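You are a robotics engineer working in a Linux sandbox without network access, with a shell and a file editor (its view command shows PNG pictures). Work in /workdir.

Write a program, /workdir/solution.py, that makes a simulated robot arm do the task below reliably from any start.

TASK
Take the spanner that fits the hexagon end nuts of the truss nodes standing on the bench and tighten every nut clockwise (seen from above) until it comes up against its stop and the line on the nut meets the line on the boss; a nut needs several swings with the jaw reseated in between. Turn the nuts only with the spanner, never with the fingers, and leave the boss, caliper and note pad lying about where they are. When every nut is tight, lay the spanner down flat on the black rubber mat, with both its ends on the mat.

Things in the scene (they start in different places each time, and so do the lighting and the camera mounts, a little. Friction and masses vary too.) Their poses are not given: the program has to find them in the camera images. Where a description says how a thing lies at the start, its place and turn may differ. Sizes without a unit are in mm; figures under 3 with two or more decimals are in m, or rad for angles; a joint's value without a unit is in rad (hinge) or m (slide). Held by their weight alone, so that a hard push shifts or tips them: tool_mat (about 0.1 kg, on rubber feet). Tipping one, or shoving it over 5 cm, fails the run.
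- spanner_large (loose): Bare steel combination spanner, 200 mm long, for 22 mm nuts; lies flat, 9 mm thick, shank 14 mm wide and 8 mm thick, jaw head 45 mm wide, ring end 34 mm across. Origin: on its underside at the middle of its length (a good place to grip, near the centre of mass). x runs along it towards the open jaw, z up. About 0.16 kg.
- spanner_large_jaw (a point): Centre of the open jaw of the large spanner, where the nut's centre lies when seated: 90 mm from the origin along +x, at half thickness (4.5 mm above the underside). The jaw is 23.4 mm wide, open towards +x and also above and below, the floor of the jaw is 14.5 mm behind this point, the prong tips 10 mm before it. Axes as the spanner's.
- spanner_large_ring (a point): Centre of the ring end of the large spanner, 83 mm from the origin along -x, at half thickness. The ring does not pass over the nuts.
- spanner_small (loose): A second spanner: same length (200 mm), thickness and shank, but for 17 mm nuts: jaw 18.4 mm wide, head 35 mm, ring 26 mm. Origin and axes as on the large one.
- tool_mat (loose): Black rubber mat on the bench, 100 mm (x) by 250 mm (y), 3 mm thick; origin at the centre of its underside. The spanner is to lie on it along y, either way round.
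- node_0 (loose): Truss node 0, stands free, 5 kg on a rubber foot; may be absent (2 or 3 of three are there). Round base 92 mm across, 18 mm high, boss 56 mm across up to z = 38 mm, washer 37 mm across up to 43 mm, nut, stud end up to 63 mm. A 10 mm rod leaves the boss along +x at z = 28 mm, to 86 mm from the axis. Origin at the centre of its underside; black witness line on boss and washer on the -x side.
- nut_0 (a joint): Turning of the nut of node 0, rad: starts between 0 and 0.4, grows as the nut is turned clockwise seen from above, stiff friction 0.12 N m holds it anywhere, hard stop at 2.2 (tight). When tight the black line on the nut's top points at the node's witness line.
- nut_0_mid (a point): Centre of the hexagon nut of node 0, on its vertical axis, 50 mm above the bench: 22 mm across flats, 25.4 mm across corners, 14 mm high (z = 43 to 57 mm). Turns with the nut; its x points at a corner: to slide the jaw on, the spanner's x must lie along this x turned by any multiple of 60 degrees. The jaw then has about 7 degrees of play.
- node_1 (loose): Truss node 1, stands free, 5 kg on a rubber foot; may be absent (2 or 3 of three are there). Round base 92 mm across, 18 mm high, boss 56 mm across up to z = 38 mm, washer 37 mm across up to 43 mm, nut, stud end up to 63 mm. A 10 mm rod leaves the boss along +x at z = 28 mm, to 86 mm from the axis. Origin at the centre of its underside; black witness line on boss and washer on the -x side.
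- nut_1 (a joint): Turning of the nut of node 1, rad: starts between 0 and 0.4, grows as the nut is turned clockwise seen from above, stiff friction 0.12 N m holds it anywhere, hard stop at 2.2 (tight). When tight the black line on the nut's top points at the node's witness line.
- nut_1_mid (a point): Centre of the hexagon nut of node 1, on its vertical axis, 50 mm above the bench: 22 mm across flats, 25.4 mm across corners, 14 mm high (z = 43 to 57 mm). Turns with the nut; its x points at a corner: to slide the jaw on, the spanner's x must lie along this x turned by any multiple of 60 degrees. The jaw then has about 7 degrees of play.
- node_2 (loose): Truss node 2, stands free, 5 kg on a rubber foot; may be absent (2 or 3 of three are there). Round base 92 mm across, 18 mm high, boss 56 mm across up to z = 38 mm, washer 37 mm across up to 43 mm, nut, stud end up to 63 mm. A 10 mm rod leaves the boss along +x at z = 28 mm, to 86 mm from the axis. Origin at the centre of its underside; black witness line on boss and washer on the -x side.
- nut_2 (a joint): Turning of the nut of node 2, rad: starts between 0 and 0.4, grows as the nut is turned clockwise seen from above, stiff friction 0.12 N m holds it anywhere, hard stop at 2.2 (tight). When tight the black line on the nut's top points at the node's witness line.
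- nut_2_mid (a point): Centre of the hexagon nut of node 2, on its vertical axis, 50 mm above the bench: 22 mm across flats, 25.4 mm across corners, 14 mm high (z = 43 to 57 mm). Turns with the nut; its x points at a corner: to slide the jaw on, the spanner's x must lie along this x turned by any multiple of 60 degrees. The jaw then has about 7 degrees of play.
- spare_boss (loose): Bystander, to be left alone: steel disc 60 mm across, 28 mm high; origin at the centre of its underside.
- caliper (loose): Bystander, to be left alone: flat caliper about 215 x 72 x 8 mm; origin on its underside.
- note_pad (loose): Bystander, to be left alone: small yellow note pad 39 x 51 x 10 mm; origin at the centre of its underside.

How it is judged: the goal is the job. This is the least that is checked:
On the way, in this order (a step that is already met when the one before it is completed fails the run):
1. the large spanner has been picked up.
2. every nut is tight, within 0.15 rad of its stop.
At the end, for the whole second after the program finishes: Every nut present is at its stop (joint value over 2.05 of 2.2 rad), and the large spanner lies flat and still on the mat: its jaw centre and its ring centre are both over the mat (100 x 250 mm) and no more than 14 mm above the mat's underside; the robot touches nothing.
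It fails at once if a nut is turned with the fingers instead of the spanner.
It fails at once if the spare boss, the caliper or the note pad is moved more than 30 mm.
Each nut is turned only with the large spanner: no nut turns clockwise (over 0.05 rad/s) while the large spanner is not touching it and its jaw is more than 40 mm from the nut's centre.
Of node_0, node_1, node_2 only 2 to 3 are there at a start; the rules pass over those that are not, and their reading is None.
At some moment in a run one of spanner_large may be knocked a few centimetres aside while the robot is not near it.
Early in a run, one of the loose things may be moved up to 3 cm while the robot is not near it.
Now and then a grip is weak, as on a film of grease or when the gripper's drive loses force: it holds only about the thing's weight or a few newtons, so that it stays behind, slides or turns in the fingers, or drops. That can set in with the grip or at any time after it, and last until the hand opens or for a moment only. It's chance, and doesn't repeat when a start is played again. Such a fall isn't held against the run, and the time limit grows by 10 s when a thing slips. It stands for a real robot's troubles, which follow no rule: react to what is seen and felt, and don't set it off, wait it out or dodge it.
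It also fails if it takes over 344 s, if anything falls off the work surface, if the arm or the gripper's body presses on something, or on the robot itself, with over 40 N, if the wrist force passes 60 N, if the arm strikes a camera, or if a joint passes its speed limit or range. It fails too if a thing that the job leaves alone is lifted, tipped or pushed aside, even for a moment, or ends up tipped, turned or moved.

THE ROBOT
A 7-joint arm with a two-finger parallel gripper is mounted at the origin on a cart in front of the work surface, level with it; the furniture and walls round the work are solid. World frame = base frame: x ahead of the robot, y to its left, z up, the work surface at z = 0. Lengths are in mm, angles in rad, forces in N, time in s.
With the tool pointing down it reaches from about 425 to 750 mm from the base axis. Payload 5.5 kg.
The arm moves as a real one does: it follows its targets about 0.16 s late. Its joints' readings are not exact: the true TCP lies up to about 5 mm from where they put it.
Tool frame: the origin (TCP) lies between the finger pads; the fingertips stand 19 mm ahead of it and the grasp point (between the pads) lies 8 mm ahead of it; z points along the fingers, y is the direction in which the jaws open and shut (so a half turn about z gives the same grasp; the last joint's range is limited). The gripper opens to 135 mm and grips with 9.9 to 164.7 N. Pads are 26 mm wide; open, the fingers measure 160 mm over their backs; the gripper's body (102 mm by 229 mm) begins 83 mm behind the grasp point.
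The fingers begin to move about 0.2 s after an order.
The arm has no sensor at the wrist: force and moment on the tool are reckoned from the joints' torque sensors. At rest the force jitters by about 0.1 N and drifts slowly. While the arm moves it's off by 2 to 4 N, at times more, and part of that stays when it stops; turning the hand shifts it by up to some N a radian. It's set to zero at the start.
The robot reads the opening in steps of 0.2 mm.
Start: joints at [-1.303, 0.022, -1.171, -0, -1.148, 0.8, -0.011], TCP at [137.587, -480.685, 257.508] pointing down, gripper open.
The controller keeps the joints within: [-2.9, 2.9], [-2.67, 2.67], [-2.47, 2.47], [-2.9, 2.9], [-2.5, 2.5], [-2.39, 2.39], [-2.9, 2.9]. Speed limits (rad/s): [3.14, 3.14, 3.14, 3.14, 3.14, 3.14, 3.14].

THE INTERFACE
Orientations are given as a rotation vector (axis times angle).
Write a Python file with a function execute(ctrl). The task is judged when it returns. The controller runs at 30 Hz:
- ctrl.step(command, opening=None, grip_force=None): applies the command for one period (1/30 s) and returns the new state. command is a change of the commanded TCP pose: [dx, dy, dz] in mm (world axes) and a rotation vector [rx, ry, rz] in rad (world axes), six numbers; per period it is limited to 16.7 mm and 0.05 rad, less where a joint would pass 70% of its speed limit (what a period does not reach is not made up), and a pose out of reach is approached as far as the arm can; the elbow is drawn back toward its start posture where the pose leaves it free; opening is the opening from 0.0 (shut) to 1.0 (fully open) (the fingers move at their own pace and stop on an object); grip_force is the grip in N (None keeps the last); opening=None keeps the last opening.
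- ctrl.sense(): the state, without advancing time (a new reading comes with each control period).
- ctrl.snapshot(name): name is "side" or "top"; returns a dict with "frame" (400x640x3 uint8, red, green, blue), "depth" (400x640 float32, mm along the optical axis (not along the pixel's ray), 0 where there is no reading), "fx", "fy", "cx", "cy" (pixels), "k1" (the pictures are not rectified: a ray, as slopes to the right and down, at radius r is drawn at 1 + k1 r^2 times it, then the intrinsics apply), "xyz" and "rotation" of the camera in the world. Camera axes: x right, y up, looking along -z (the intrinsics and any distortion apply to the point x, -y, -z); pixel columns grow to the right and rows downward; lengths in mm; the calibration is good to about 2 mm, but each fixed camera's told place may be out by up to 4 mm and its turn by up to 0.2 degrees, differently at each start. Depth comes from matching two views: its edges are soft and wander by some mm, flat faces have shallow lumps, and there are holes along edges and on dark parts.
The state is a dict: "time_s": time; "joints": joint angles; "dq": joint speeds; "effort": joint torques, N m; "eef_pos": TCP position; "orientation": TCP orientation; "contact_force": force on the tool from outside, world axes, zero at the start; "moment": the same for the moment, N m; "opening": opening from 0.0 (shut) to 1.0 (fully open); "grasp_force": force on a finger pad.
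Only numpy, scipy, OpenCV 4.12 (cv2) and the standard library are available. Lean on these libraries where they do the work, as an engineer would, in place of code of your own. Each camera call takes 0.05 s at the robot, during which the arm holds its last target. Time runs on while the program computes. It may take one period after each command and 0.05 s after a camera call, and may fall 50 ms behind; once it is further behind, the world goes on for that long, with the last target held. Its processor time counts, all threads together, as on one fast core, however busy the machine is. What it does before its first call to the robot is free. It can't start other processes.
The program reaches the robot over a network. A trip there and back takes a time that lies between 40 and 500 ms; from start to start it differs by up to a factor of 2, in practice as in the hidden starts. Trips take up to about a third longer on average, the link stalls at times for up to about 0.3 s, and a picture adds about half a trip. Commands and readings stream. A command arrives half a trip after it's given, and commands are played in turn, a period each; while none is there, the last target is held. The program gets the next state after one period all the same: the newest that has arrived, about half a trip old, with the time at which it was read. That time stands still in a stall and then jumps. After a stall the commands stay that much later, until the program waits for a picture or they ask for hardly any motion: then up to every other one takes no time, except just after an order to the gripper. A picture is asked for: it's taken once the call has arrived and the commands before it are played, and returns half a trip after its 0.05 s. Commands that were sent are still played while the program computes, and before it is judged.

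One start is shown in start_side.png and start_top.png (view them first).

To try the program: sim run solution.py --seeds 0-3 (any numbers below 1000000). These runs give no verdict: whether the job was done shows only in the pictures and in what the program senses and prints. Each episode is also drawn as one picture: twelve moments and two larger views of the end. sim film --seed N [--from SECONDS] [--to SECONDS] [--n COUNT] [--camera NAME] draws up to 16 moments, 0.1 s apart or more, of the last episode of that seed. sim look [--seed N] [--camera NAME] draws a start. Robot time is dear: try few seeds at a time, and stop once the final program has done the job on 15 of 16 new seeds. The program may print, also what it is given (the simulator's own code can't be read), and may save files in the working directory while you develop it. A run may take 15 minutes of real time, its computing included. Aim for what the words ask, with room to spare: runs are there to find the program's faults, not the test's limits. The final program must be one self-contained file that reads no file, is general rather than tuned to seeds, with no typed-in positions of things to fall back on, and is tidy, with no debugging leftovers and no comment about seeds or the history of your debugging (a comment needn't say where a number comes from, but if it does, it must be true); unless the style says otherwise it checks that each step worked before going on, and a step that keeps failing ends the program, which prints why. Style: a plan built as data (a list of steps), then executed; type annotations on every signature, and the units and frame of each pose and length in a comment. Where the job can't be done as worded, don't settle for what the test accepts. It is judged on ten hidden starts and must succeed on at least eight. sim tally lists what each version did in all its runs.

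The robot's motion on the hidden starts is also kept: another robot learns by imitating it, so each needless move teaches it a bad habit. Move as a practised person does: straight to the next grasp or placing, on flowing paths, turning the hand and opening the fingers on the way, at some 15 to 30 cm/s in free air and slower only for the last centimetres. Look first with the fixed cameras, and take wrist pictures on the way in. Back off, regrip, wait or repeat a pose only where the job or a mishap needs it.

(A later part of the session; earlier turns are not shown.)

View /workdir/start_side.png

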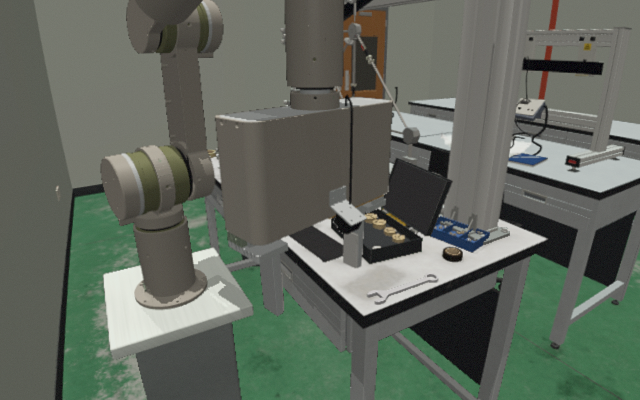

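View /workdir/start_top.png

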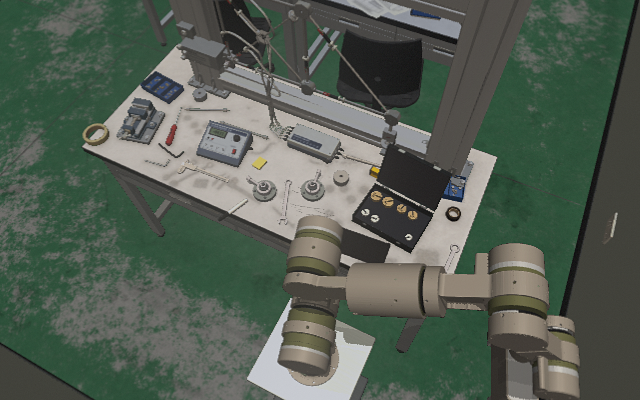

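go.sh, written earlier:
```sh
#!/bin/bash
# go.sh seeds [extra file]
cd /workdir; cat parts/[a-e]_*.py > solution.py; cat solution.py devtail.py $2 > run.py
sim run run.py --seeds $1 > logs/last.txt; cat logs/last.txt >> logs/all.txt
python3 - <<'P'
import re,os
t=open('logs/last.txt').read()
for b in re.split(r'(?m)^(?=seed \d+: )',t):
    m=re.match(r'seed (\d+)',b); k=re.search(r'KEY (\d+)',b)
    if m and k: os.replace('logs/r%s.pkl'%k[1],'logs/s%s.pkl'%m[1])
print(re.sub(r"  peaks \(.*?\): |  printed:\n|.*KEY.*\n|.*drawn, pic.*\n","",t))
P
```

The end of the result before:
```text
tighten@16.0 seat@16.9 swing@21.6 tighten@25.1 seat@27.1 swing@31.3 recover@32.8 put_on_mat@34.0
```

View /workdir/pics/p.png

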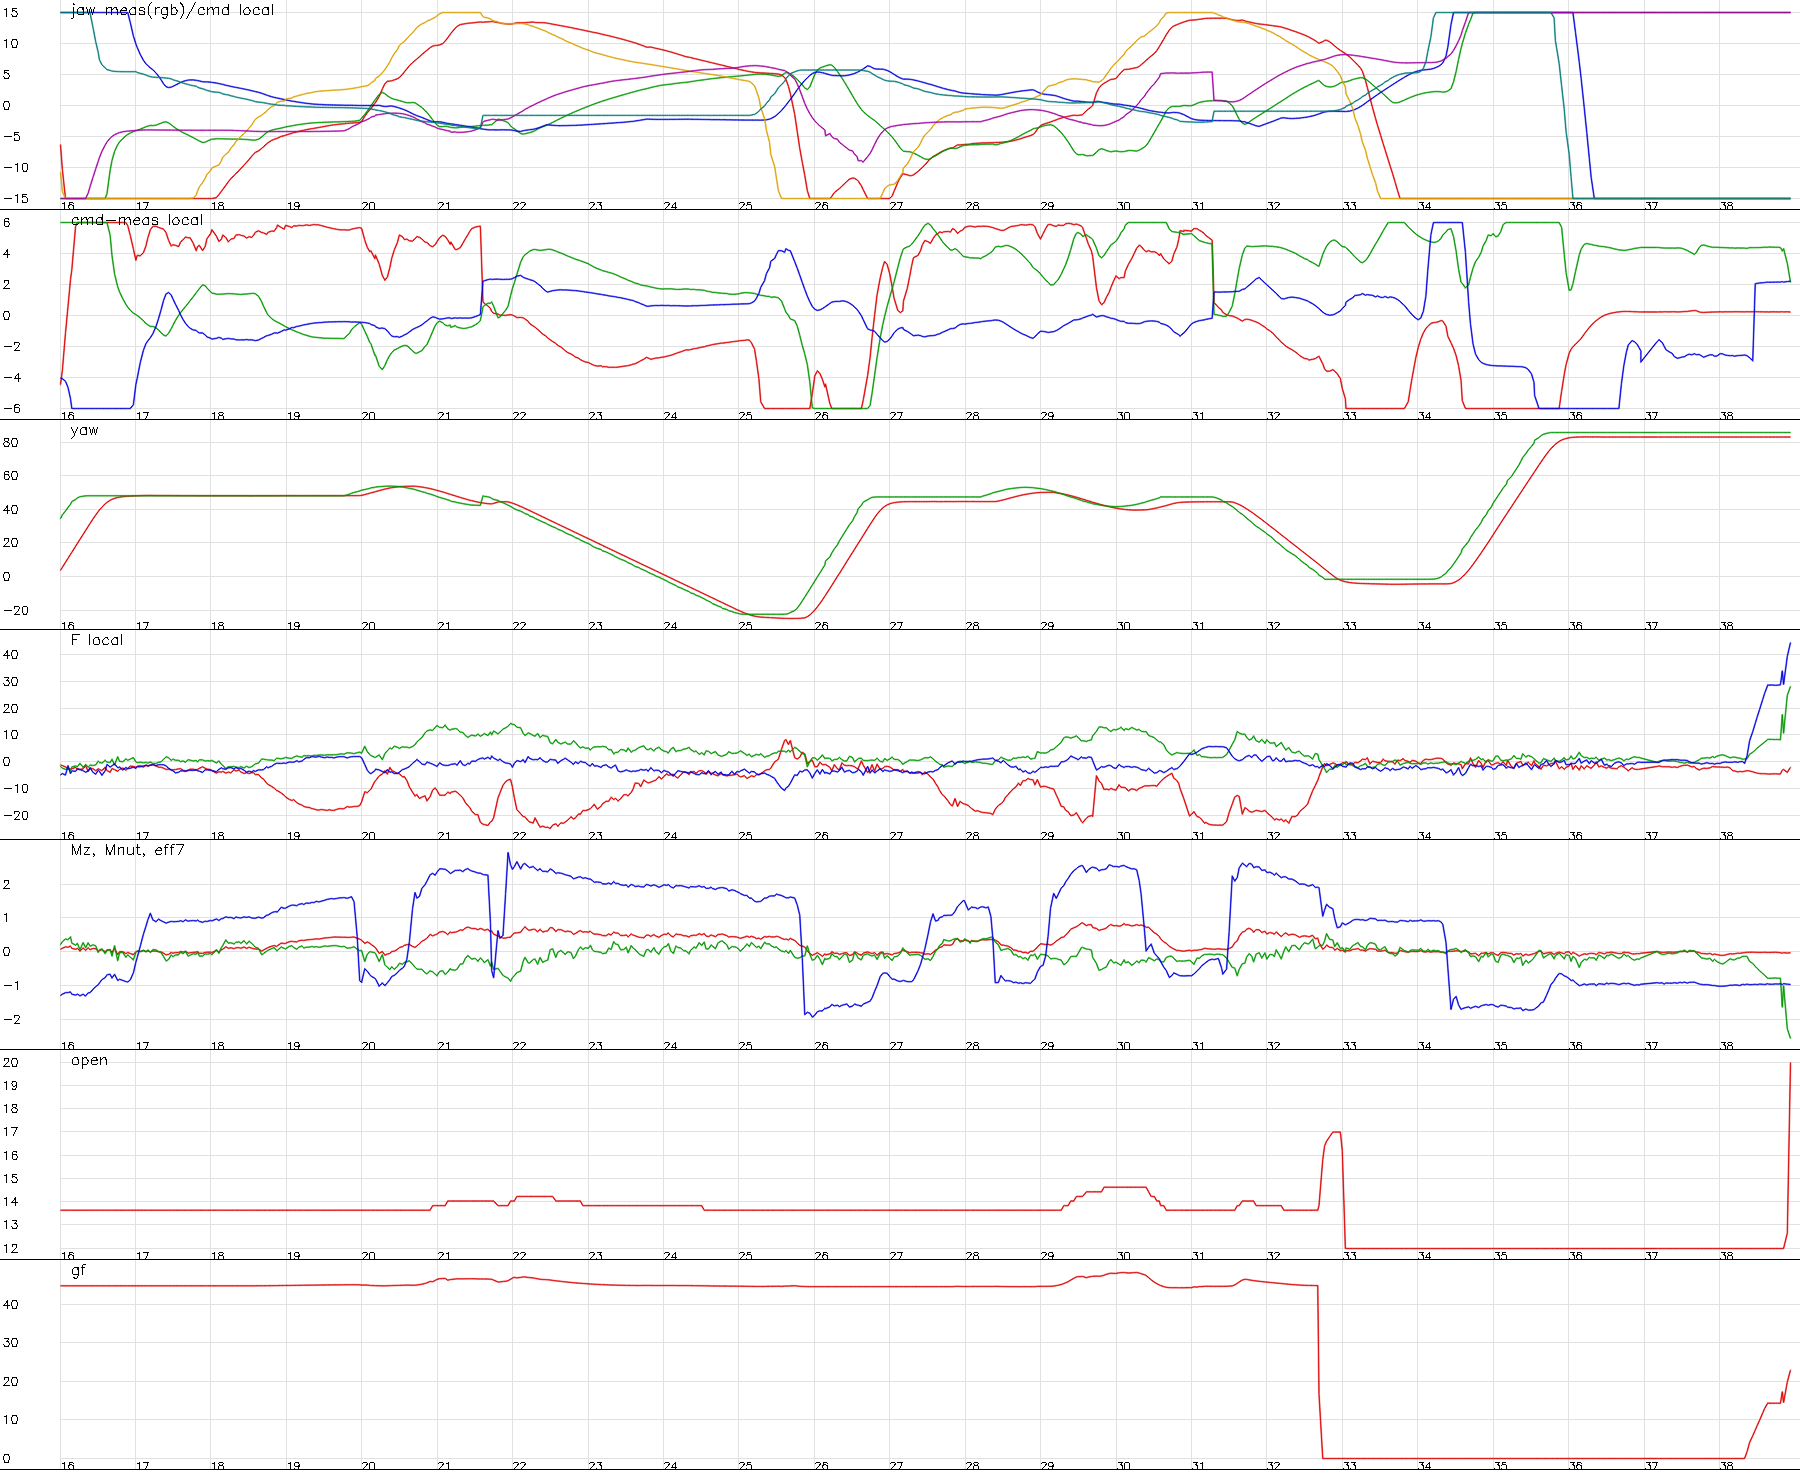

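```bash
cd /workdir; python3 - <<'E'
from ed import sub
sub('b_vision.py',
('    def changes(','CELL = 1.5'),'''    def changes(self, before: View, gone: Pose) -> Array:
        """As `detail`, for a picture that is dark wherever this one differs from an earlier one of the same camera.

        The place where the spanner lay in the earlier picture (`gone`) is left blank.
        """
        old, new = before.shot["frame"].astype(np.float32), self.shot["frame"].astype(np.float32)
        change = np.abs(new - old * np.median((self.grey + 1) / (before.grey + 1))).max(-1)
        elsewhere = (np.abs(turned(before.points[..., :2] - gone.xy, -gone.heading)) > (118, 33)).any(-1)
        return high_pass(-0.3 * np.clip((change - 5) / 18, 0, 1), elsewhere & (self.height < 100) & (before.height < 100))


''',
('def find_moved_spanner',None),'''def find_moved_spanner(views: tuple[View, ...], before: tuple[View, ...], gone: tuple[Pose, ...],
                       parallax: Array) -> tuple[Pose, ...] | None:
    """The large spanner, level or propped up, among what has changed since earlier pictures; a pose per camera.

    `gone` is where each camera saw it then; `parallax` (mm, world) is the side camera's places less the top one's.
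    """
    details = [view.changes(earlier, old) for view, earlier, old in zip(views, before, gone)]
    rough = []
    for k, (view, detail) in enumerate(zip(views, details)):
        bars = [max((slide(view, detail, LARGE, replace(bar, heading=bar.heading + flip), (60, 18)) for flip in (0, np.pi)),
                    key=lambda p: p.score) for bar in find_bars(view, detail, view.height < 100, 4)]
        for bar in sorted(bars, key=lambda p: -p.score)[:2]:
            lean = (bar.xy - view.eye[:2]) / view.eye[2]  # how far a raised point seems shifted, per height
            for ring_z, jaw_z, flip in product((0, 20, 40), (0, 20, 40), (0, np.pi)):
                z, slope = (ring_z + jaw_z) / 2, (jaw_z - ring_z) / 180
                skew = np.arcsin(slope * turned(lean, -bar.heading - flip)[1])
                here = slide(view, detail, LARGE, Pose(bar.xy - z * lean, bar.heading + flip - skew, z, slope), (35, 12))
                there = slide(views[1 - k], details[1 - k], LARGE, replace(here, xy=here.xy + (1 - 2 * k) * parallax), (12, 12))
                rough.append((there, here) if k else (here, there))

    def merit(poses: tuple[Pose, ...]) -> float:
        return sum(p.score ** 2 for p in poses)

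    return max((tuple(fit(view, detail, LARGE, guess, (8, 8), 0.035, 2) for view, detail, guess in zip(views, details, poses))
                for poses in sorted(rough, key=merit)[-5:]), key=merit, default=None)
''')
sub('d_arm.py',
('        self.pitch = self.pitch if','        if reading.time >'),'''        pose = np.r_[self.tcp, self.heading, self.pitch]
        wanted = np.r_[tcp, heading, self.pitch if pitch is None else pitch] - pose
        pose += wanted / max(1.0, np.linalg.norm(wanted[:3]) / 16, np.linalg.norm(wanted[3:]) / 0.048)  # the controller's limits
        orientation = Rotation.from_euler("xyz", [np.pi, -pose[4], pose[3] + np.pi])
        change = np.r_[pose[:3] - self.tcp, (orientation * self.orientation.inv()).as_rotvec()]
        reading = self.decode(self.ctrl.step(change, self.width / STROKE, GRIP))
        self.tcp, self.heading, self.pitch, self.orientation = pose[:3], pose[3], pose[4], orientation
''',
('        if self.holding and all(','    def hold('),'''        if self.needed is not None and all(r.squeeze < self.needed or abs(r.width - SHANK) > 4 for r in self.readings[-2:]):
            self.needed = None
            raise GripLost(f"the grip gave way ({self.now.squeeze:.0f} N at {self.now.width:.1f} mm)")

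''',
"        self.holding = False\n","        self.needed: float | None = None  # N, least squeeze that counts as holding; None with an empty hand\n",
'    def arc_to(','''    def lower(self, z: float, touching: Callable[[], bool]) -> bool:
        """Creep down to a TCP height (mm, world) unless something is touched first; tells whether it was."""
        for _ in range(int(8 / PERIOD)):
            if touching() or self.now.tcp[2] < z + 0.9:
                break
            self.send(np.r_[self.tcp[:2], min(self.tcp[2], max(z, self.tcp[2] - 14 * PERIOD, self.now.tcp[2] - 3.5))], self.heading)
        return touching()

    def unload(self) -> None:
        """Take the fingertips just off what they press on; the sticking joints need a far larger order for that."""
        rest = np.r_[self.tcp[:2], self.now.tcp[2] + 1.5]
        for _ in range(int(2 / PERIOD)):
            if self.now.squeeze < 0.3:
                break
            self.send(np.r_[rest[:2], min(self.tcp[2] + 40 * PERIOD, rest[2] + 10)], self.heading)
        self.send(rest, self.heading)
        self.hold(lambda: False, 0.7)
        self.hold(lambda: self.now.tcp[2] < rest[2] + 1, 2.0)

    def arc_to(''')
sub('e_job.py',
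"    bench_z: float = FINGERTIP  # mm, TCP reading with the fingertips on the bench\n    hang: float = 0.0  # mm that the held spanner's underside is below the fingertips\n",
"    grip_z: float = GRIP_Z  # mm, TCP reading at which the held spanner's underside is level with the bench\n",
"self.bench_z + self.hang + underside","self.grip_z + underside",
"ATTEMPTS = 4","GRIP_Z = 17.8  # mm, TCP reading with the fingertips about 1 mm above the bench, as measured by touching it\nATTEMPTS = 6",
"    spanner: Pose | None = None  # world, while it lies at a known place\n","    spanner: Pose | None = None  # world, where it was last seen, unless it has been carried off since\n    sure: bool = False  # whether nothing has happened to it since then\n",
"    tries: int = 0","    misses: int = 0  # times the jaw failed to get onto the present nut\n    tries: int = 0",
"        self.terrain = Terrain(","        self.sure = True\n        self.terrain = Terrain(",
('    def pick_up(','    def carry('),'''    def pick_up(self) -> None:
        """Hold the large spanner level by the middle of its shank; one that lies propped up is first put on the mat."""
        for _ in range(3):
            if self.arm.needed is not None:
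                return
            if self.spanner is None or not self.close_in():
                self.find_again()
                self.close_in()
            if not self.grasp():
                self.put_on_mat()
        raise StepFailed("the spanner would not lie level")

    def find_again(self) -> None:
        """Look for the spanner from the lookout after it was dropped or put down."""
        self.arm.width, self.spanner = 42.0, None
        views = self.go_to_lookout()
        self.refresh(views)
        sighting = find_large_spanner(views)
        if sighting is not None and sighting.pose.score > 0.8:
            matches = sighting.per_view
        else:
            matches = find_moved_spanner(views, self.views, self.first_seen, self.parallax)
            print("   DBG moved", matches and [(p.xy.round().tolist(), round(np.degrees(p.heading)), p.z, round(p.slope, 2), round(p.score, 2)) for p in matches], sighting and sighting.pose)
            if matches is None or max(p.score for p in matches) < 0.33:
                matches = sighting and sighting.per_view
        if matches is None:
            raise StepFailed("the large spanner was not seen")
        self.spanner, self.sure = self.merged(matches), True

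    def hand_heading(self) -> float:
        """Heading (rad, world) in which to grip the spanner: its own, as far as the wrist turns."""
        xy = self.spanner.xy
        return float(np.arctan2(xy[1], xy[0]) + np.clip(off_bearing(xy, self.spanner.heading), -WRIST_RANGE, WRIST_RANGE))

    def on_mat(self) -> bool:
        """Whether the spanner's middle is over the mat."""
        return bool((np.abs(turned(self.spanner.xy - self.mat.xy, -self.mat.heading)) < (125, 50)).all())

    def close_in(self) -> bool:
        """Look again from close by, in case the spanner was knocked; tells whether its place is known."""
        arm, spanner = self.arm, self.spanner
        if self.sure and (spanner.z > 0 or self.on_mat()):
            arm.glide(arm.arc_to(spanner.xy, self.hand_heading(), arm.tcp[2], GRIP_Z + 115))
            return True
        z = GRIP_Z + 115
        rise = [Leg(np.r_[arm.tcp[:2], z - 30], arm.heading, 170.0)] if arm.tcp[2] < z - 30 else []
        arm.glide(rise + arm.arc_to(spanner.xy + BESIDE, self.hand_heading(), max(arm.tcp[2], z - 30), z))
        views = arm.look()
        self.refresh(views)
        found = self.merged(tuple(fit(v, v.detail(30, thin=True), LARGE, spanner, (55, 55), 0.05, 4) for v in views))
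        print("   DBG near", round(found.score, 2), (found.xy - spanner.xy).round(1), round(found.heading - spanner.heading, 2))
        if found.score > 0.36 and (np.linalg.norm(found.xy - spanner.xy) > 6 or not self.sure):
            self.spanner = found
        return self.sure or found.score > 0.45

    def grasp(self) -> bool:
        """Grip the spanner where it lies; tells whether it is held level."""
        arm, spanner, heading = self.arm, self.spanner, self.hand_heading()
        self.sure, propped = False, spanner.z > 0
        self.along, arm.width = plan_grasp(self.terrain, spanner, (0.0, 0.0, -15.0, 15.0)[self.tries % 4])
        arm.width += 45 * abs(np.sin(heading - spanner.heading)) + 8 * propped
        xy = spanner.xy + self.offset + self.along * unit(spanner.heading)
        floor = MAT_Z * self.on_mat()
        fingers = xy + turned(patch(-16, 16, arm.width / 2 + 15), heading)
        z = GRIP_Z + max(floor, spanner.z - 12, self.terrain.under(fingers).max())
        arm.glide([Leg(np.r_[xy, max(z + 40, GRIP_Z + 80)], heading, FREE_SPEED), Leg(np.r_[xy, z + 30], heading, 160.0),
                   Leg(np.r_[xy, z + 10], heading, 70.0)], ease=0.35)
        arm.hold(lambda: arm.now.tcp[2] < arm.tcp[2] + 5 or arm.now.squeeze > 0.3, 1.5)
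        if arm.lower(z - 8 * self.shut_on_nothing, lambda: arm.now.squeeze > 0.3):
            if arm.now.tcp[2] > z + 5 and not propped:
                raise StepFailed("a finger landed on something beside the spanner")
            arm.unload()
        arm.width = 0.0
        arm.hold(lambda: arm.now.width < SHANK + 1, 2.0)
        arm.hold(lambda: arm.now.squeeze > GRIP / 2 or arm.now.width < SHANK - 2, 0.4)
        self.shut_on_nothing = arm.now.width < SHANK - 2
        if abs(arm.now.width - SHANK) > 1.5:
            self.spanner = None
            raise StepFailed(f"the fingers closed to {arm.now.width:.1f} mm, not on the shank")
        level = not propped and z < GRIP_Z + 5
        self.grip_z = arm.now.tcp[2] - floor if level else GRIP_Z + 3
        self.lever = (JAW - self.along) * np.cos(PITCH) - (FINGERTIP - 5) * np.sin(PITCH)
        self.gauged, arm.needed = False, GRIP / 2
        return level

''',
"    on_nut: bool","    shut_on_nothing: bool = False  # whether the last grasp missed, so that the next must feel for the bench\n    on_nut: bool",
"SIDE_SHARE = 0.45","BESIDE = np.array([-70.0, -90.0])  # mm, world: from the spanner to where the hand neither hides nor shades it\nSIDE_SHARE = 0.45",
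('        arm.glide(self.carry(np.r_[xy, self.tcp_z(11)]','    def lay_down'),'''        arm.glide(self.carry(np.r_[xy, self.tcp_z(MAT_Z + 9)], heading, 0.0))
        self.spanner = None
        arm.hold(lambda: arm.now.tcp[2] < arm.tcp[2] + 5, 1.5)
        rest = arm.force(6)[2]
        arm.lower(self.tcp_z(MAT_Z + 0.3), lambda: arm.force(2)[2] - rest > 6)
        self.let_go()

    def let_go(self) -> None:
        """Open the fingers where they are."""
        arm = self.arm
        arm.needed, arm.width = None, max(arm.width, 36.0)
        arm.hold(lambda: arm.now.width > 24, 2.0)

''',
"side.changes(self.views[1])","side.changes(self.views[1], self.first_seen[1])",
"(0.0, 0.0, 7.0, -7.0)[self.tries]","(0.0, 0.0, 8.0, -8.0)[self.misses % 4]",
"            centre, rest = self.seat(centre, swing.start)\n","            self.misses += 1\n            centre, rest = self.seat(centre, swing.start)\n            self.misses = 0\n",
"        for swing, following in zip(","        self.spanner = None\n        for swing, following in zip(",
"            heading = swing.start + share * (swing.end - swing.start)\n","            heading = start + share * (swing.end - start)\n",
"        pivot = centre + (SEATED + 1) * unit(swing.start)\n","        start = arm.heading\n",
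"return self.jaw(arm.now) - SEATED * unit(heading), rest","return self.jaw(arm.now) - SEATED * unit(arm.now.heading), rest",
('        held = arm.now.width','@dataclass(frozen=True)\nclass Step'),'''        arm.needed = None
        just_lifted = self.spanner is not None and np.linalg.norm(arm.now.tcp - np.r_[self.spanner.xy, GRIP_Z]) < 45
        if not just_lifted:
            self.spanner = None
        if arm.width == 0 and abs(arm.now.width - SHANK) < 4 and not just_lifted:
            arm.needed = 0.0  # any grip will do to get it to the mat
            try:
                if self.on_nut:
                    arm.glide([Leg(arm.tcp + CLEAR_GAP * np.r_[-unit(arm.heading), PITCH], arm.heading, 40.0, PITCH)])
                self.put_on_mat()
            except GripLost:
                print("the spanner fell on the way to the mat")
        elif arm.width > 0 and arm.now.squeeze > 0.3:
            arm.glide([Leg(arm.tcp + (0, 0, 25), arm.heading, 60.0)])
        self.on_nut = False
        self.let_go()


''')
E
sed -i "s/'z0 %.1f hang %.1f at %s h %.0f'%(j.bench_z,j.hang,/'gz %.1f al %.0f at %s h %.0f'%(j.grip_z,j.along,/; s/j.arm.holding=False/j.arm.needed=None/" devtail.py
cat > t10.py <<'E'
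import pickle,glob,time,sys
exec(''.join(open(f).read() for f in sorted(glob.glob('parts/[a-e]_*.py'))))
for a in sys.argv[1:]:
    f,k=a.split(':'); pics=pickle.load(open('logs/%s.pkl'%f,'rb'))[1]; P=[View(p[3]) for p in pics if p[2]=='go_to_lookout']; k=int(k)
    s=find_large_spanner(P[:2]); t0=time.process_time()
    m=find_moved_spanner(P[2*k:2*k+2],P[:2],s.per_view,s.per_view[1].xy-s.per_view[0].xy)
    print(a,'%.1fs'%(time.process_time()-t0),[(p.xy.round().tolist(), round(np.degrees(p.heading)), p.z, round(p.slope, 2), round(p.score, 2)) for p in m])
E
OMP_NUM_THREADS=1 python3 t10.py s5:1 mat6:1 s7:1 s6:1; ./go.sh 3,5,8 x_drop.py
```

```text
s5:1 1.6s [([538.0, 365.0], 99, 30.0, -0.11, 0.27), ([549.0, 382.0], 97, 30.0, -0.11, 0.51)]
mat6:1 1.7s [([374.0, 65.0], 270, 30.0, 0.11, 0.02), ([395.0, 65.0], 265, 30.0, 0.11, 0.57)]
s7:1 1.4s [([474.0, 12.0], 99, 20.0, 0.22, 0.01), ([457.0, 26.0], 102, 20.0, 0.22, 0.27)]
s6:1 1.2s [([415.0, 110.0], 269, 20.0, 0.0, 0.02), ([407.0, 95.0], 271, 20.0, 0.0, 0.56)]
seed 3: ran (55.6 s, 20.02 s of it while the program computed)
{'wrist_N': 21.29, 'joint_speed': 0.42}
    1.4 s, survey the bench: done
       DBG near 0.23 [ 0.2 -3.1] 0.04
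       7.3-11.5 grasp gz 18.3 al 0 at [ 457. -230.   18.] h -169
    11.5 s, pick up the large spanner: done
       16.1-21.1 seat h 48 resid [6.7 5.7]
       21.1-24.7 swing to -22 L 85.4>85.4 dC [-0.4 -0.6] sc 0.31
       26.8-28.9 seat h 48 resid [ 0.9 -0.4]
       FORCED DROP in swing 29.8917
         dbg (array([566.71732752, 159.82108199,  85.40858696]), 0.3085336041046709)
    30.3 s, tighten nut 1 of 3: the grip gave way (0 N at 15.6 mm)
    the spanner fell on the way to the mat
       DBG moved [([452.0, 106.0], 229, 20.0, 0.22, 0.02), ([452.0, 116.0], 225, 20.0, 0.22, 0.27)] None
    33.8 s, tighten nut 1 of 3: the large spanner was not seen
       DBG moved [([413.0, 98.0], 13, 40.0, 0.0, 0.03), ([421.0, 82.0], 19, 40.0, 0.0, 0.22)] None
    37.6 s, tighten nut 1 of 3: the large spanner was not seen
       DBG moved [([453.0, 108.0], 229, 20.0, 0.22, 0.01), ([452.0, 116.0], 225, 20.0, 0.22, 0.27)] None
    41.7 s, tighten nut 1 of 3: the large spanner was not seen
       DBG moved [([493.0, 122.0], 211, 40.0, 0.0, 0.04), ([488.0, 117.0], 217, 40.0, 0.0, 0.26)] None
    45.6 s, tighten nut 1 of 3: the large spanner was not seen
       DBG moved [([475.0, 114.0], 211, 40.0, 0.0, 0.04), ([489.0, 117.0], 217, 40.0, 0.0, 0.27)] None
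    49.7 s, tighten nut 1 of 3: the large spanner was not seen
    Giving up: could not tighten nut 1 of 3 in 6 attempts.
    END 49.7 offset [-0.2  8.2] parallax [-1.1 -6. ]
seed 5: ran (60.32 s, 19.2 s of it while the program computed)
{'wrist_N': 35.23, 'joint_speed': 0.44}
    1.6 s, survey the bench: done
       DBG near 0.75 [-0.6 -0.4] 0.0
       8.1-12.4 grasp gz 18.3 al 0 at [444. 351.  18.] h 119
    12.4 s, pick up the large spanner: done
    16.1 s, tighten nut 1 of 2: the grip gave way (17 N at 13.6 mm)
       DBG moved [([457.0, 23.0], 93, 0.0, 0.0, 0.05), ([460.0, 32.0], 94, 0.0, 0.0, 0.56)] None
       30.9-33.9 grasp gz 18.3 al 15 at [457.  42.  21.] h 94
       FORCED DROP in seat 37.1917
    37.9 s, tighten nut 1 of 2: the grip gave way (0 N at 16.0 mm)
    the spanner fell on the way to the mat
       DBG moved [([467.0, -33.0], 281, 10.0, -0.11, 0.05), ([466.0, -11.0], 275, 10.0, -0.11, 0.27)] None
    42.6 s, tighten nut 1 of 2: the large spanner was not seen
       DBG moved [([462.0, -38.0], 286, 20.0, -0.22, 0.05), ([456.0, -13.0], 283, 20.0, -0.22, 0.27)] None
    46.6 s, tighten nut 1 of 2: the large spanner was not seen
       DBG moved [([466.0, -32.0], 281, 10.0, -0.11, 0.05), ([466.0, -10.0], 275, 10.0, -0.11, 0.27)] None
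    50.4 s, tighten nut 1 of 2: the large spanner was not seen
       DBG moved [([466.0, -30.0], 281, 10.0, -0.11, 0.05), ([466.0, -10.0], 275, 10.0, -0.11, 0.27)] None
    54.4 s, tighten nut 1 of 2: the large spanner was not seen
    Giving up: could not tighten nut 1 of 2 in 6 attempts.
    END 54.4 offset [0. 0.] parallax [2.8 9.4]
seed 8: ran (102.65 s, 10.3 s of it while the program computed)
{'wrist_N': 26.78, 'joint_speed': 0.42}
    1.4 s, survey the bench: done
       DBG near 0.5 [-0.9  0.7] -0.01
       7.2-11.3 grasp gz 18.4 al 0 at [450. 276.  18.] h -54
    11.3 s, pick up the large spanner: done
       FORCED DROP in seat 17.1167
    17.6 s, tighten nut 1 of 2: the grip gave way (0 N at 16.0 mm)
    the spanner fell on the way to the mat
       DBG moved [([545.0, 282.0], 434, 10.0, -0.11, 0.28), ([536.0, 254.0], 432, 10.0, -0.11, 0.22)] Pose(xy=array([558.0995254 , 289.01196918]), heading=1.340764436145786, z=0.0, slope=0.0, score=np.float64(0.5096541554074677))
       DBG near 0.27 [3.6 6.9] 0.11
       28.2-33.9 grasp gz 18.2 al 0 at [558. 285.  18.] h 77
    38.9 s, tighten nut 1 of 2: the jaw did not find the nut
       DBG moved [([414.0, 43.0], 93, 0.0, 0.0, 0.0), ([434.0, 50.0], 93, 0.0, 0.0, 0.74)] None
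       54.1-57.1 grasp gz 18.1 al -15 at [435.  40.  21.] h 93
       59.3-63.5 seat h 78 resid [ 9.5 -3.3]
       63.5-67.2 swing to 7 L 100.1>96.9 dC [ 0.3 -4. ] sc 0.35
       69.2-71.3 seat h 77 resid [ 0.9 -0.2]
       71.3-73.9 swing to 3 L 96.9>97.2 dC [ 0.5 -1.3] sc 0.51
    74.6 s, tighten nut 1 of 2: done
       76.5-78.6 seat h -25 resid [-0.3 -0.7]
       78.6-80.2 swing to -68 L 97.2>95.6 dC [-2.8  0.2] sc 0.90
       82.1-84.2 seat h 1 resid [ 2.3 -0.3]
       84.2-86.6 swing to -68 L 95.6>96.6 dC [-0.9 -0.8] sc 0.70
       88.5-91.0 seat h 1 resid [2.2 0.4]
       91.0-92.6 swing to -41 L 96.6>94.9 dC [-2.9 -1.1] sc 0.87
    93.4 s, tighten nut 2 of 2: done
       DBG lay 0.52 [[87.0, -0.0], [-86.0, -1.0]] True
    98.4 s, lay the spanner on the mat: done
    END 98.4 offset [-4.1  3.8] parallax [-0.1 -9.3]
3 run
```

```bash
cd /workdir; mkdir -p drops; for s in 3 5 8 6 7; do cp logs/s$s.pkl drops/a$s.pkl; done; cp logs/mat6.pkl drops/; cat > lk.py <<'E'
import pickle,glob,time,sys
exec(''.join(open(f).read() for f in sorted(glob.glob('parts/[a-e]_*.py'))))
rows=[]
for a in sys.argv[1:]:
    f,k=a.split(':'); pics=pickle.load(open('drops/%s.pkl'%f,'rb'))[1]; P=[View(p[3]) for p in pics if p[2]=='go_to_lookout']; k=int(k)
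    s=find_large_spanner(P[:2]); r=[]
    for c,sl in ((0,np.s_[150:260,215:375]),(1,np.s_[165:275,225:385])):
        v=P[2*k+c]; r+=[v.shot['frame'][sl],cv2.cvtColor(np.clip(128+600*v.changes(P[c],s.per_view[c]),0,255).astype('u1'),cv2.COLOR_GRAY2BGR)[sl]]
    rows.append(cv2.resize(np.hstack(r),None,fx=3,fy=3,interpolation=cv2.INTER_CUBIC))
cv2.imwrite('pics/a.png',np.vstack(rows)[...,::-1])
E
python3 lk.py a3:1 a5:2 a8:1 a7:1 mat6:1
```

View /workdir/pics/a.png

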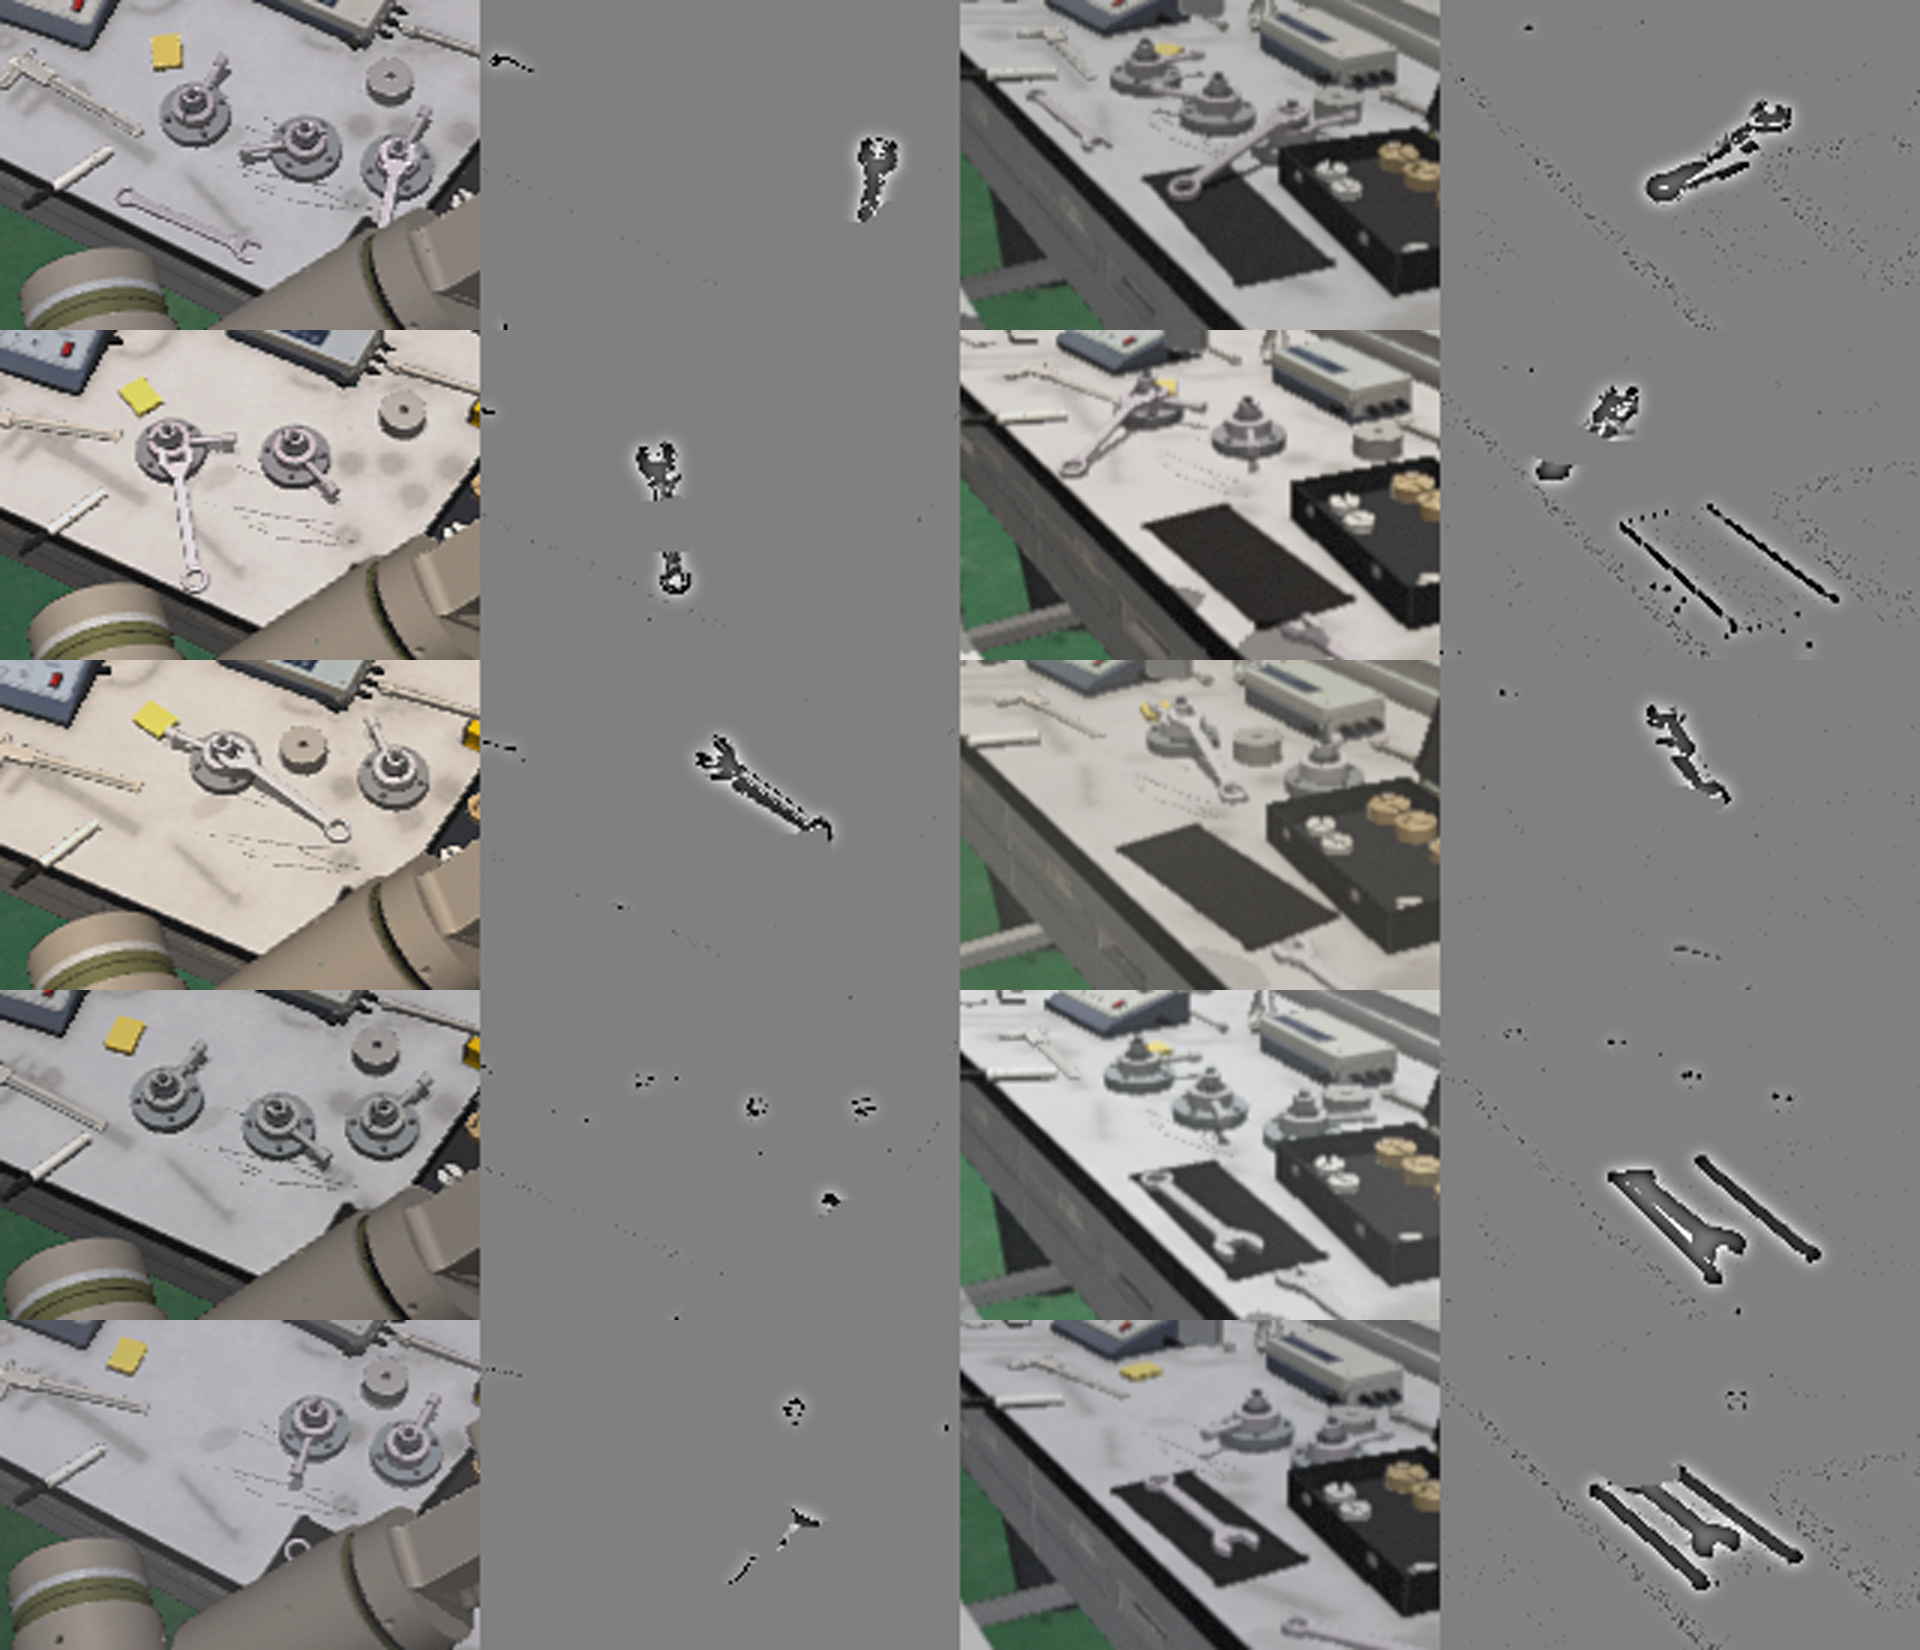

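```bash
cd /workdir; python3 - <<'E'
from ed import sub
sub('b_vision.py',
('    def changes(','CELL = 1.5'),'''    def covered(self, shape: tuple[Prism, ...], pose: Pose, grow: int = 0) -> Array:
        """The pixels that a level shape's outline covers, grown (or shrunk) by some pixels."""
        mask = np.zeros(self.grey.shape, np.uint8)
        for z in (shape[0].bottom, shape[0].top):
            outline = np.insert(pose.xy + turned(shape[0].outlines[0], pose.heading), 2, z, -1)
            cv2.fillPoly(mask, [np.round(self.pixels(outline)).astype(np.int32)], 1)
        return (cv2.dilate if grow > 0 else cv2.erode)(mask, None, iterations=abs(grow)) > 0

    def changes(self, before: View, gone: Pose, mats: tuple[Pose, Pose]) -> Array:
        """As `detail`, for a picture that is dark wherever this one differs from an earlier one of the same camera.

        Allows for the spanner's place in the earlier picture (`gone`) and for the mat's places then and now.
        """
        old = cv2.inpaint(before.shot["frame"], before.covered(LARGE, gone, 3).astype(np.uint8), 3, cv2.INPAINT_TELEA)
        old = old * np.median((self.grey + 1) / (before.grey + 1))
        usable = (self.height < 100) & (before.height < 100)
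        on_mat = self.covered(MAT, mats[1], -2) & usable
        if on_mat.any():
            old[on_mat] = np.median(self.shot["frame"][on_mat], 0)
        usable &= on_mat | ~(self.covered(MAT, mats[0], 2) | self.covered(MAT, mats[1], 2))
        change = np.abs(self.shot["frame"] - old).max(-1)
        return high_pass(-0.3 * np.clip((change - 6) / 22, 0, 1), usable)


''',
"SPARE_BOSS = ","MAT = (Prism((box(-125, 125, 50),), 0, 3, 0),)  # x along its long side\nSPARE_BOSS = ",
('def find_moved_spanner',None),'''def find_fallen_spanner(views: tuple[View, ...], details: list[Array], last: Pose, parallax: Array,
                        rests: Callable[[Pose], bool]) -> tuple[Pose, ...] | None:
    """The large spanner, level or propped up, in pictures of what has changed; a pose per camera.

    `last` is where it left the hand; `parallax` (mm, world) is the side camera's places less the top one's;
    `rests` tells whether something would hold it up in a pose.
    """
    guesses = []  # camera, pose, reach (mm)
    for ring_z, jaw_z in product((0, 20, 41), repeat=2):
        z, slope = (ring_z + jaw_z) / 2, (jaw_z - ring_z) / 180
        guesses += [(k, Pose(last.xy + (k - 0.5) * parallax, last.heading + turn, z, slope), (36, 36))
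                    for k, turn in product((0, 1), np.arange(-0.42, 0.43, 0.07))]
    for k, (view, detail) in enumerate(zip(views, details)):
        for bar, flip, (ring_z, jaw_z) in product(find_bars(view, detail, view.height < 100, 2), (0, np.pi),
                                                  ((0, 0), (0, 25), (25, 0), (35, 35))):
            z, slope = (ring_z + jaw_z) / 2, (jaw_z - ring_z) / 180
            lean = (bar.xy - view.eye[:2]) / view.eye[2]  # how far a raised point seems shifted, per height
            skew = np.arcsin(slope * turned(lean, -bar.heading - flip)[1])
            guesses.append((k, Pose(bar.xy - z * lean, bar.heading + flip - skew, z, slope), (60, 18)))
    matches = [(k, slide(views[k], details[k], LARGE, pose, reach)) for k, pose, reach in guesses if rests(pose, reach[1])]
    options = []
    for k, match in sorted((m for m in matches if rests(m[1], 0)), key=lambda m: -m[1].score)[:10]:
        here = fit(views[k], details[k], LARGE, match, (6, 6), 0.03, 1)
        there = slide(views[1 - k], details[1 - k], LARGE, replace(here, xy=here.xy + (1 - 2 * k) * parallax), (9, 9))
        options.append((there, here) if k else (here, there))
    return max(options, key=lambda poses: sum(p.score ** 2 for p in poses), default=None)
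''',"rests: Callable[[Pose], bool]","rests: Callable[[Pose, float], bool]","hold it up in a pose.","hold it up in a pose, give or take a distance (mm).")
sub('c_plan.py',
'    def least_height(','''    def holds_up(self, spanner: Pose, slack: float) -> bool:
        """Whether each half of a spanner would rest on something, give or take a distance (mm) in its place."""
        halves = patch(-105 - slack, 10, 25 + slack), patch(-10, 105 + slack, 25 + slack)
        return all((spanner.z + spanner.slope * np.clip(half[:, 0], -90, 90)
                    - self.under(spanner.xy + turned(half, spanner.heading))).min() < 12 for half in halves)

    def least_height(''',
"np.select([radius < 14, (radius < 28) | rod, radius < 46], [63, 43, 18])","np.select([radius < 14, radius < 28, rod, radius < 46], [63, 43, 35, 18])")
sub('e_job.py',
"    first_seen: tuple[Pose, ...] = ()  # the spanner in each of them\n","    first_seen: tuple[Pose, ...] = ()  # the spanner in each of them\n    first_mat: Pose = field(init=False)  # world, the mat at that time\n    released: Pose = field(init=False)  # world, where the spanner last left the hand\n",
"        self.mat = replace(mat, xy=mat.xy - (1 - SIDE_SHARE) * self.parallax)\n        self.spanner = self.merged(sighting.per_view)","        self.mat = self.first_mat = self.as_seen(mat, 1, -1)\n        self.spanner = self.released = self.merged(sighting.per_view)",
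"self.mat = replace(mat, xy=mat.xy - (1 - SIDE_SHARE) * self.parallax)","print('   DBG mat', (self.as_seen(mat, 1, -1).xy - self.mat.xy).round(1), round(mat.score))\n            self.mat = self.as_seen(mat, 1, -1)",
"Node(replace(t, xy=t.xy + SIDE_SHARE * self.parallax), (t, s))","Node(self.as_seen(t, 0, -1), (t, s))",
'    def merged(','''    def as_seen(self, pose: Pose, camera: int, sign: int = 1) -> Pose:
        """A world pose as a camera (0 top, 1 side) would give it; with sign -1, the other way about."""
        return replace(pose, xy=pose.xy + sign * (camera - SIDE_SHARE) * self.parallax)

    def changes(self, view: View, camera: int) -> Array:
        """What has appeared in a camera's view since the first pictures."""
        mats = self.as_seen(self.first_mat, camera), self.as_seen(self.mat, camera)
        return view.changes(self.views[camera], self.first_seen[camera], mats)

    def merged(''',
"(top.xy + SIDE_SHARE * self.parallax, side.xy - (1 - SIDE_SHARE) * self.parallax)","(self.as_seen(top, 0, -1).xy, self.as_seen(side, 1, -1).xy)",
"find_moved_spanner(views, self.views, self.first_seen, self.parallax)","find_fallen_spanner(views, [self.changes(view, k) for k, view in enumerate(views)], self.released,\n                                          self.parallax, self.terrain.holds_up)",
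"< 0.33:","< 0.2:",
"        arm.needed, arm.width = None, max(arm.width, 36.0)\n","        if arm.width == 0:\n            last = next((r for r in reversed(arm.readings) if abs(r.width - SHANK) < 4 and r.squeeze > 0.3), arm.now)\n            self.released = Pose(last.tcp[:2] - self.offset - self.along * unit(last.heading), last.heading)\n        arm.needed, arm.width = None, max(arm.width, 36.0)\n",
('    def lay_down','    # ------------------------------------------------------------ working'),'''    def lay_down(self) -> None:
        """Put the spanner on the mat, rise clear and check how it lies."""
        arm = self.arm
        self.pick_up()
        self.refresh(arm.look())
        self.put_on_mat()
        arm.glide([Leg(arm.tcp + (0, 0, 130), arm.heading, 180.0)])
        side = View(arm.ctrl.snapshot("side"))
        lying = fit(side, self.changes(side, 1), LARGE, self.as_seen(replace(self.released, z=MAT_Z), 1), (30, 30), 0.06, 2)
        ends = self.as_seen(lying, 1, -1).xy + np.outer((JAW, -83), unit(lying.heading))  # centres of jaw and ring
        print("   DBG lay", round(lying.score, 2), turned(ends - self.mat.xy, -self.mat.heading).round().tolist())
        if lying.score < 0.25 or (np.abs(turned(ends - self.mat.xy, -self.mat.heading)) > (118, 43)).any():
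            raise StepFailed("the spanner is not seen lying on the mat")

''',
"        self.pick_up()\n        swings","        self.pick_up()\n        self.refresh(arm.look())\n        swings",
)
E
cat > t10.py <<'E'
import pickle,glob,time,sys
exec(''.join(open(f).read() for f in sorted(glob.glob('parts/[a-e]_*.py'))))
for a in sys.argv[1:]:
    f,k=a.split(':'); log,pics,_=pickle.load(open('drops/%s.pkl'%f,'rb')); L=[p for p in pics if p[2]=='go_to_lookout']; P=[View(p[3]) for p in L]; k=int(k)
    j=Job(type('A',(),{})()); j.go_to_lookout=lambda:P[:2]; j.survey()
    st=[l[2] for l in log if l[2]['time_s']<L[2*k][1] and abs(l[2]['opening']*135-14)<4 and l[2]['grasp_force']>.3][-1]; r=Arm.decode(st); j.released=Pose(r.tcp[:2],r.heading)
    print(a,'released',r.tcp.round(),round(np.degrees(r.heading))); j.go_to_lookout=lambda:P[2*k:2*k+2]; t0=time.process_time()
    try: j.find_again()
    except StepFailed as e: print(e)
    print('   %.1fs'%(time.process_time()-t0))
E
cp logs/all.txt /dev/null; OMP_NUM_THREADS=1 python3 t10.py a3:1 a5:1 a5:2 a8:1 a8:2 a7:1 a6:1 mat6:1 | cut -c1-200
```

```text
a3:1 released [486. 141.  83.] 13
   DBG moved [([485.0, 129.0], 18, 20.5, 0.23, 0.26), ([490.0, 134.0], 18, 20.5, 0.23, 0.15)] None
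   3.0s
a5:1 released [418.  34.  24.] 90
   DBG moved [([460.0, 19.0], 94, 0.0, 0.0, 0.01), ([459.0, 35.0], 94, 0.0, 0.0, 0.39)] None
   2.3s
a5:2 released [441. 388.  86.] 41
   DBG mat [ 2.  -0.8] -6
   DBG moved [([426.0, 374.0], 38, 12.5, 0.14, 0.36), ([424.0, 375.0], 38, 12.5, 0.14, 0.14)] None
   2.8s
a8:1 released [550. 302.  83.] 78
   DBG mat [-0.1 -0.3] -6
   DBG moved [([545.0, 280.0], 74, 12.5, -0.14, 0.35), ([544.0, 262.0], 74, 12.5, -0.14, 0.14)] Pose(xy=array([558.0995254 , 289.01196918]), heading=1.340764436145786, z=0.0, slope=0.0, score=np.float
   3.3s
a8:2 released [427.  39.  22.] 93
   DBG moved [([435.0, 60.0], 93, 0.0, 0.0, 0.0), ([434.0, 49.0], 93, 0.0, 0.0, 0.63)] None
   2.7s
a7:1 released [428.  44.  20.] -92
   DBG moved [([402.0, 62.0], -88, 0.0, 0.0, 0.0), ([395.0, 57.0], -88, 0.0, 0.0, 0.49)] None
   2.5s
a6:1 released [425. 100.  20.] -89
   DBG moved [([423.0, 119.0], -90, 0.0, 0.0, 0.02), ([426.0, 129.0], -90, 0.0, 0.0, 0.61)] None
   2.6s
mat6:1 released [424.  98.  20.] -89
   DBG moved [([422.0, 118.0], -89, 0.0, 0.0, 0.02), ([424.0, 128.0], -89, 0.0, 0.0, 0.64)] None
   2.5s
```

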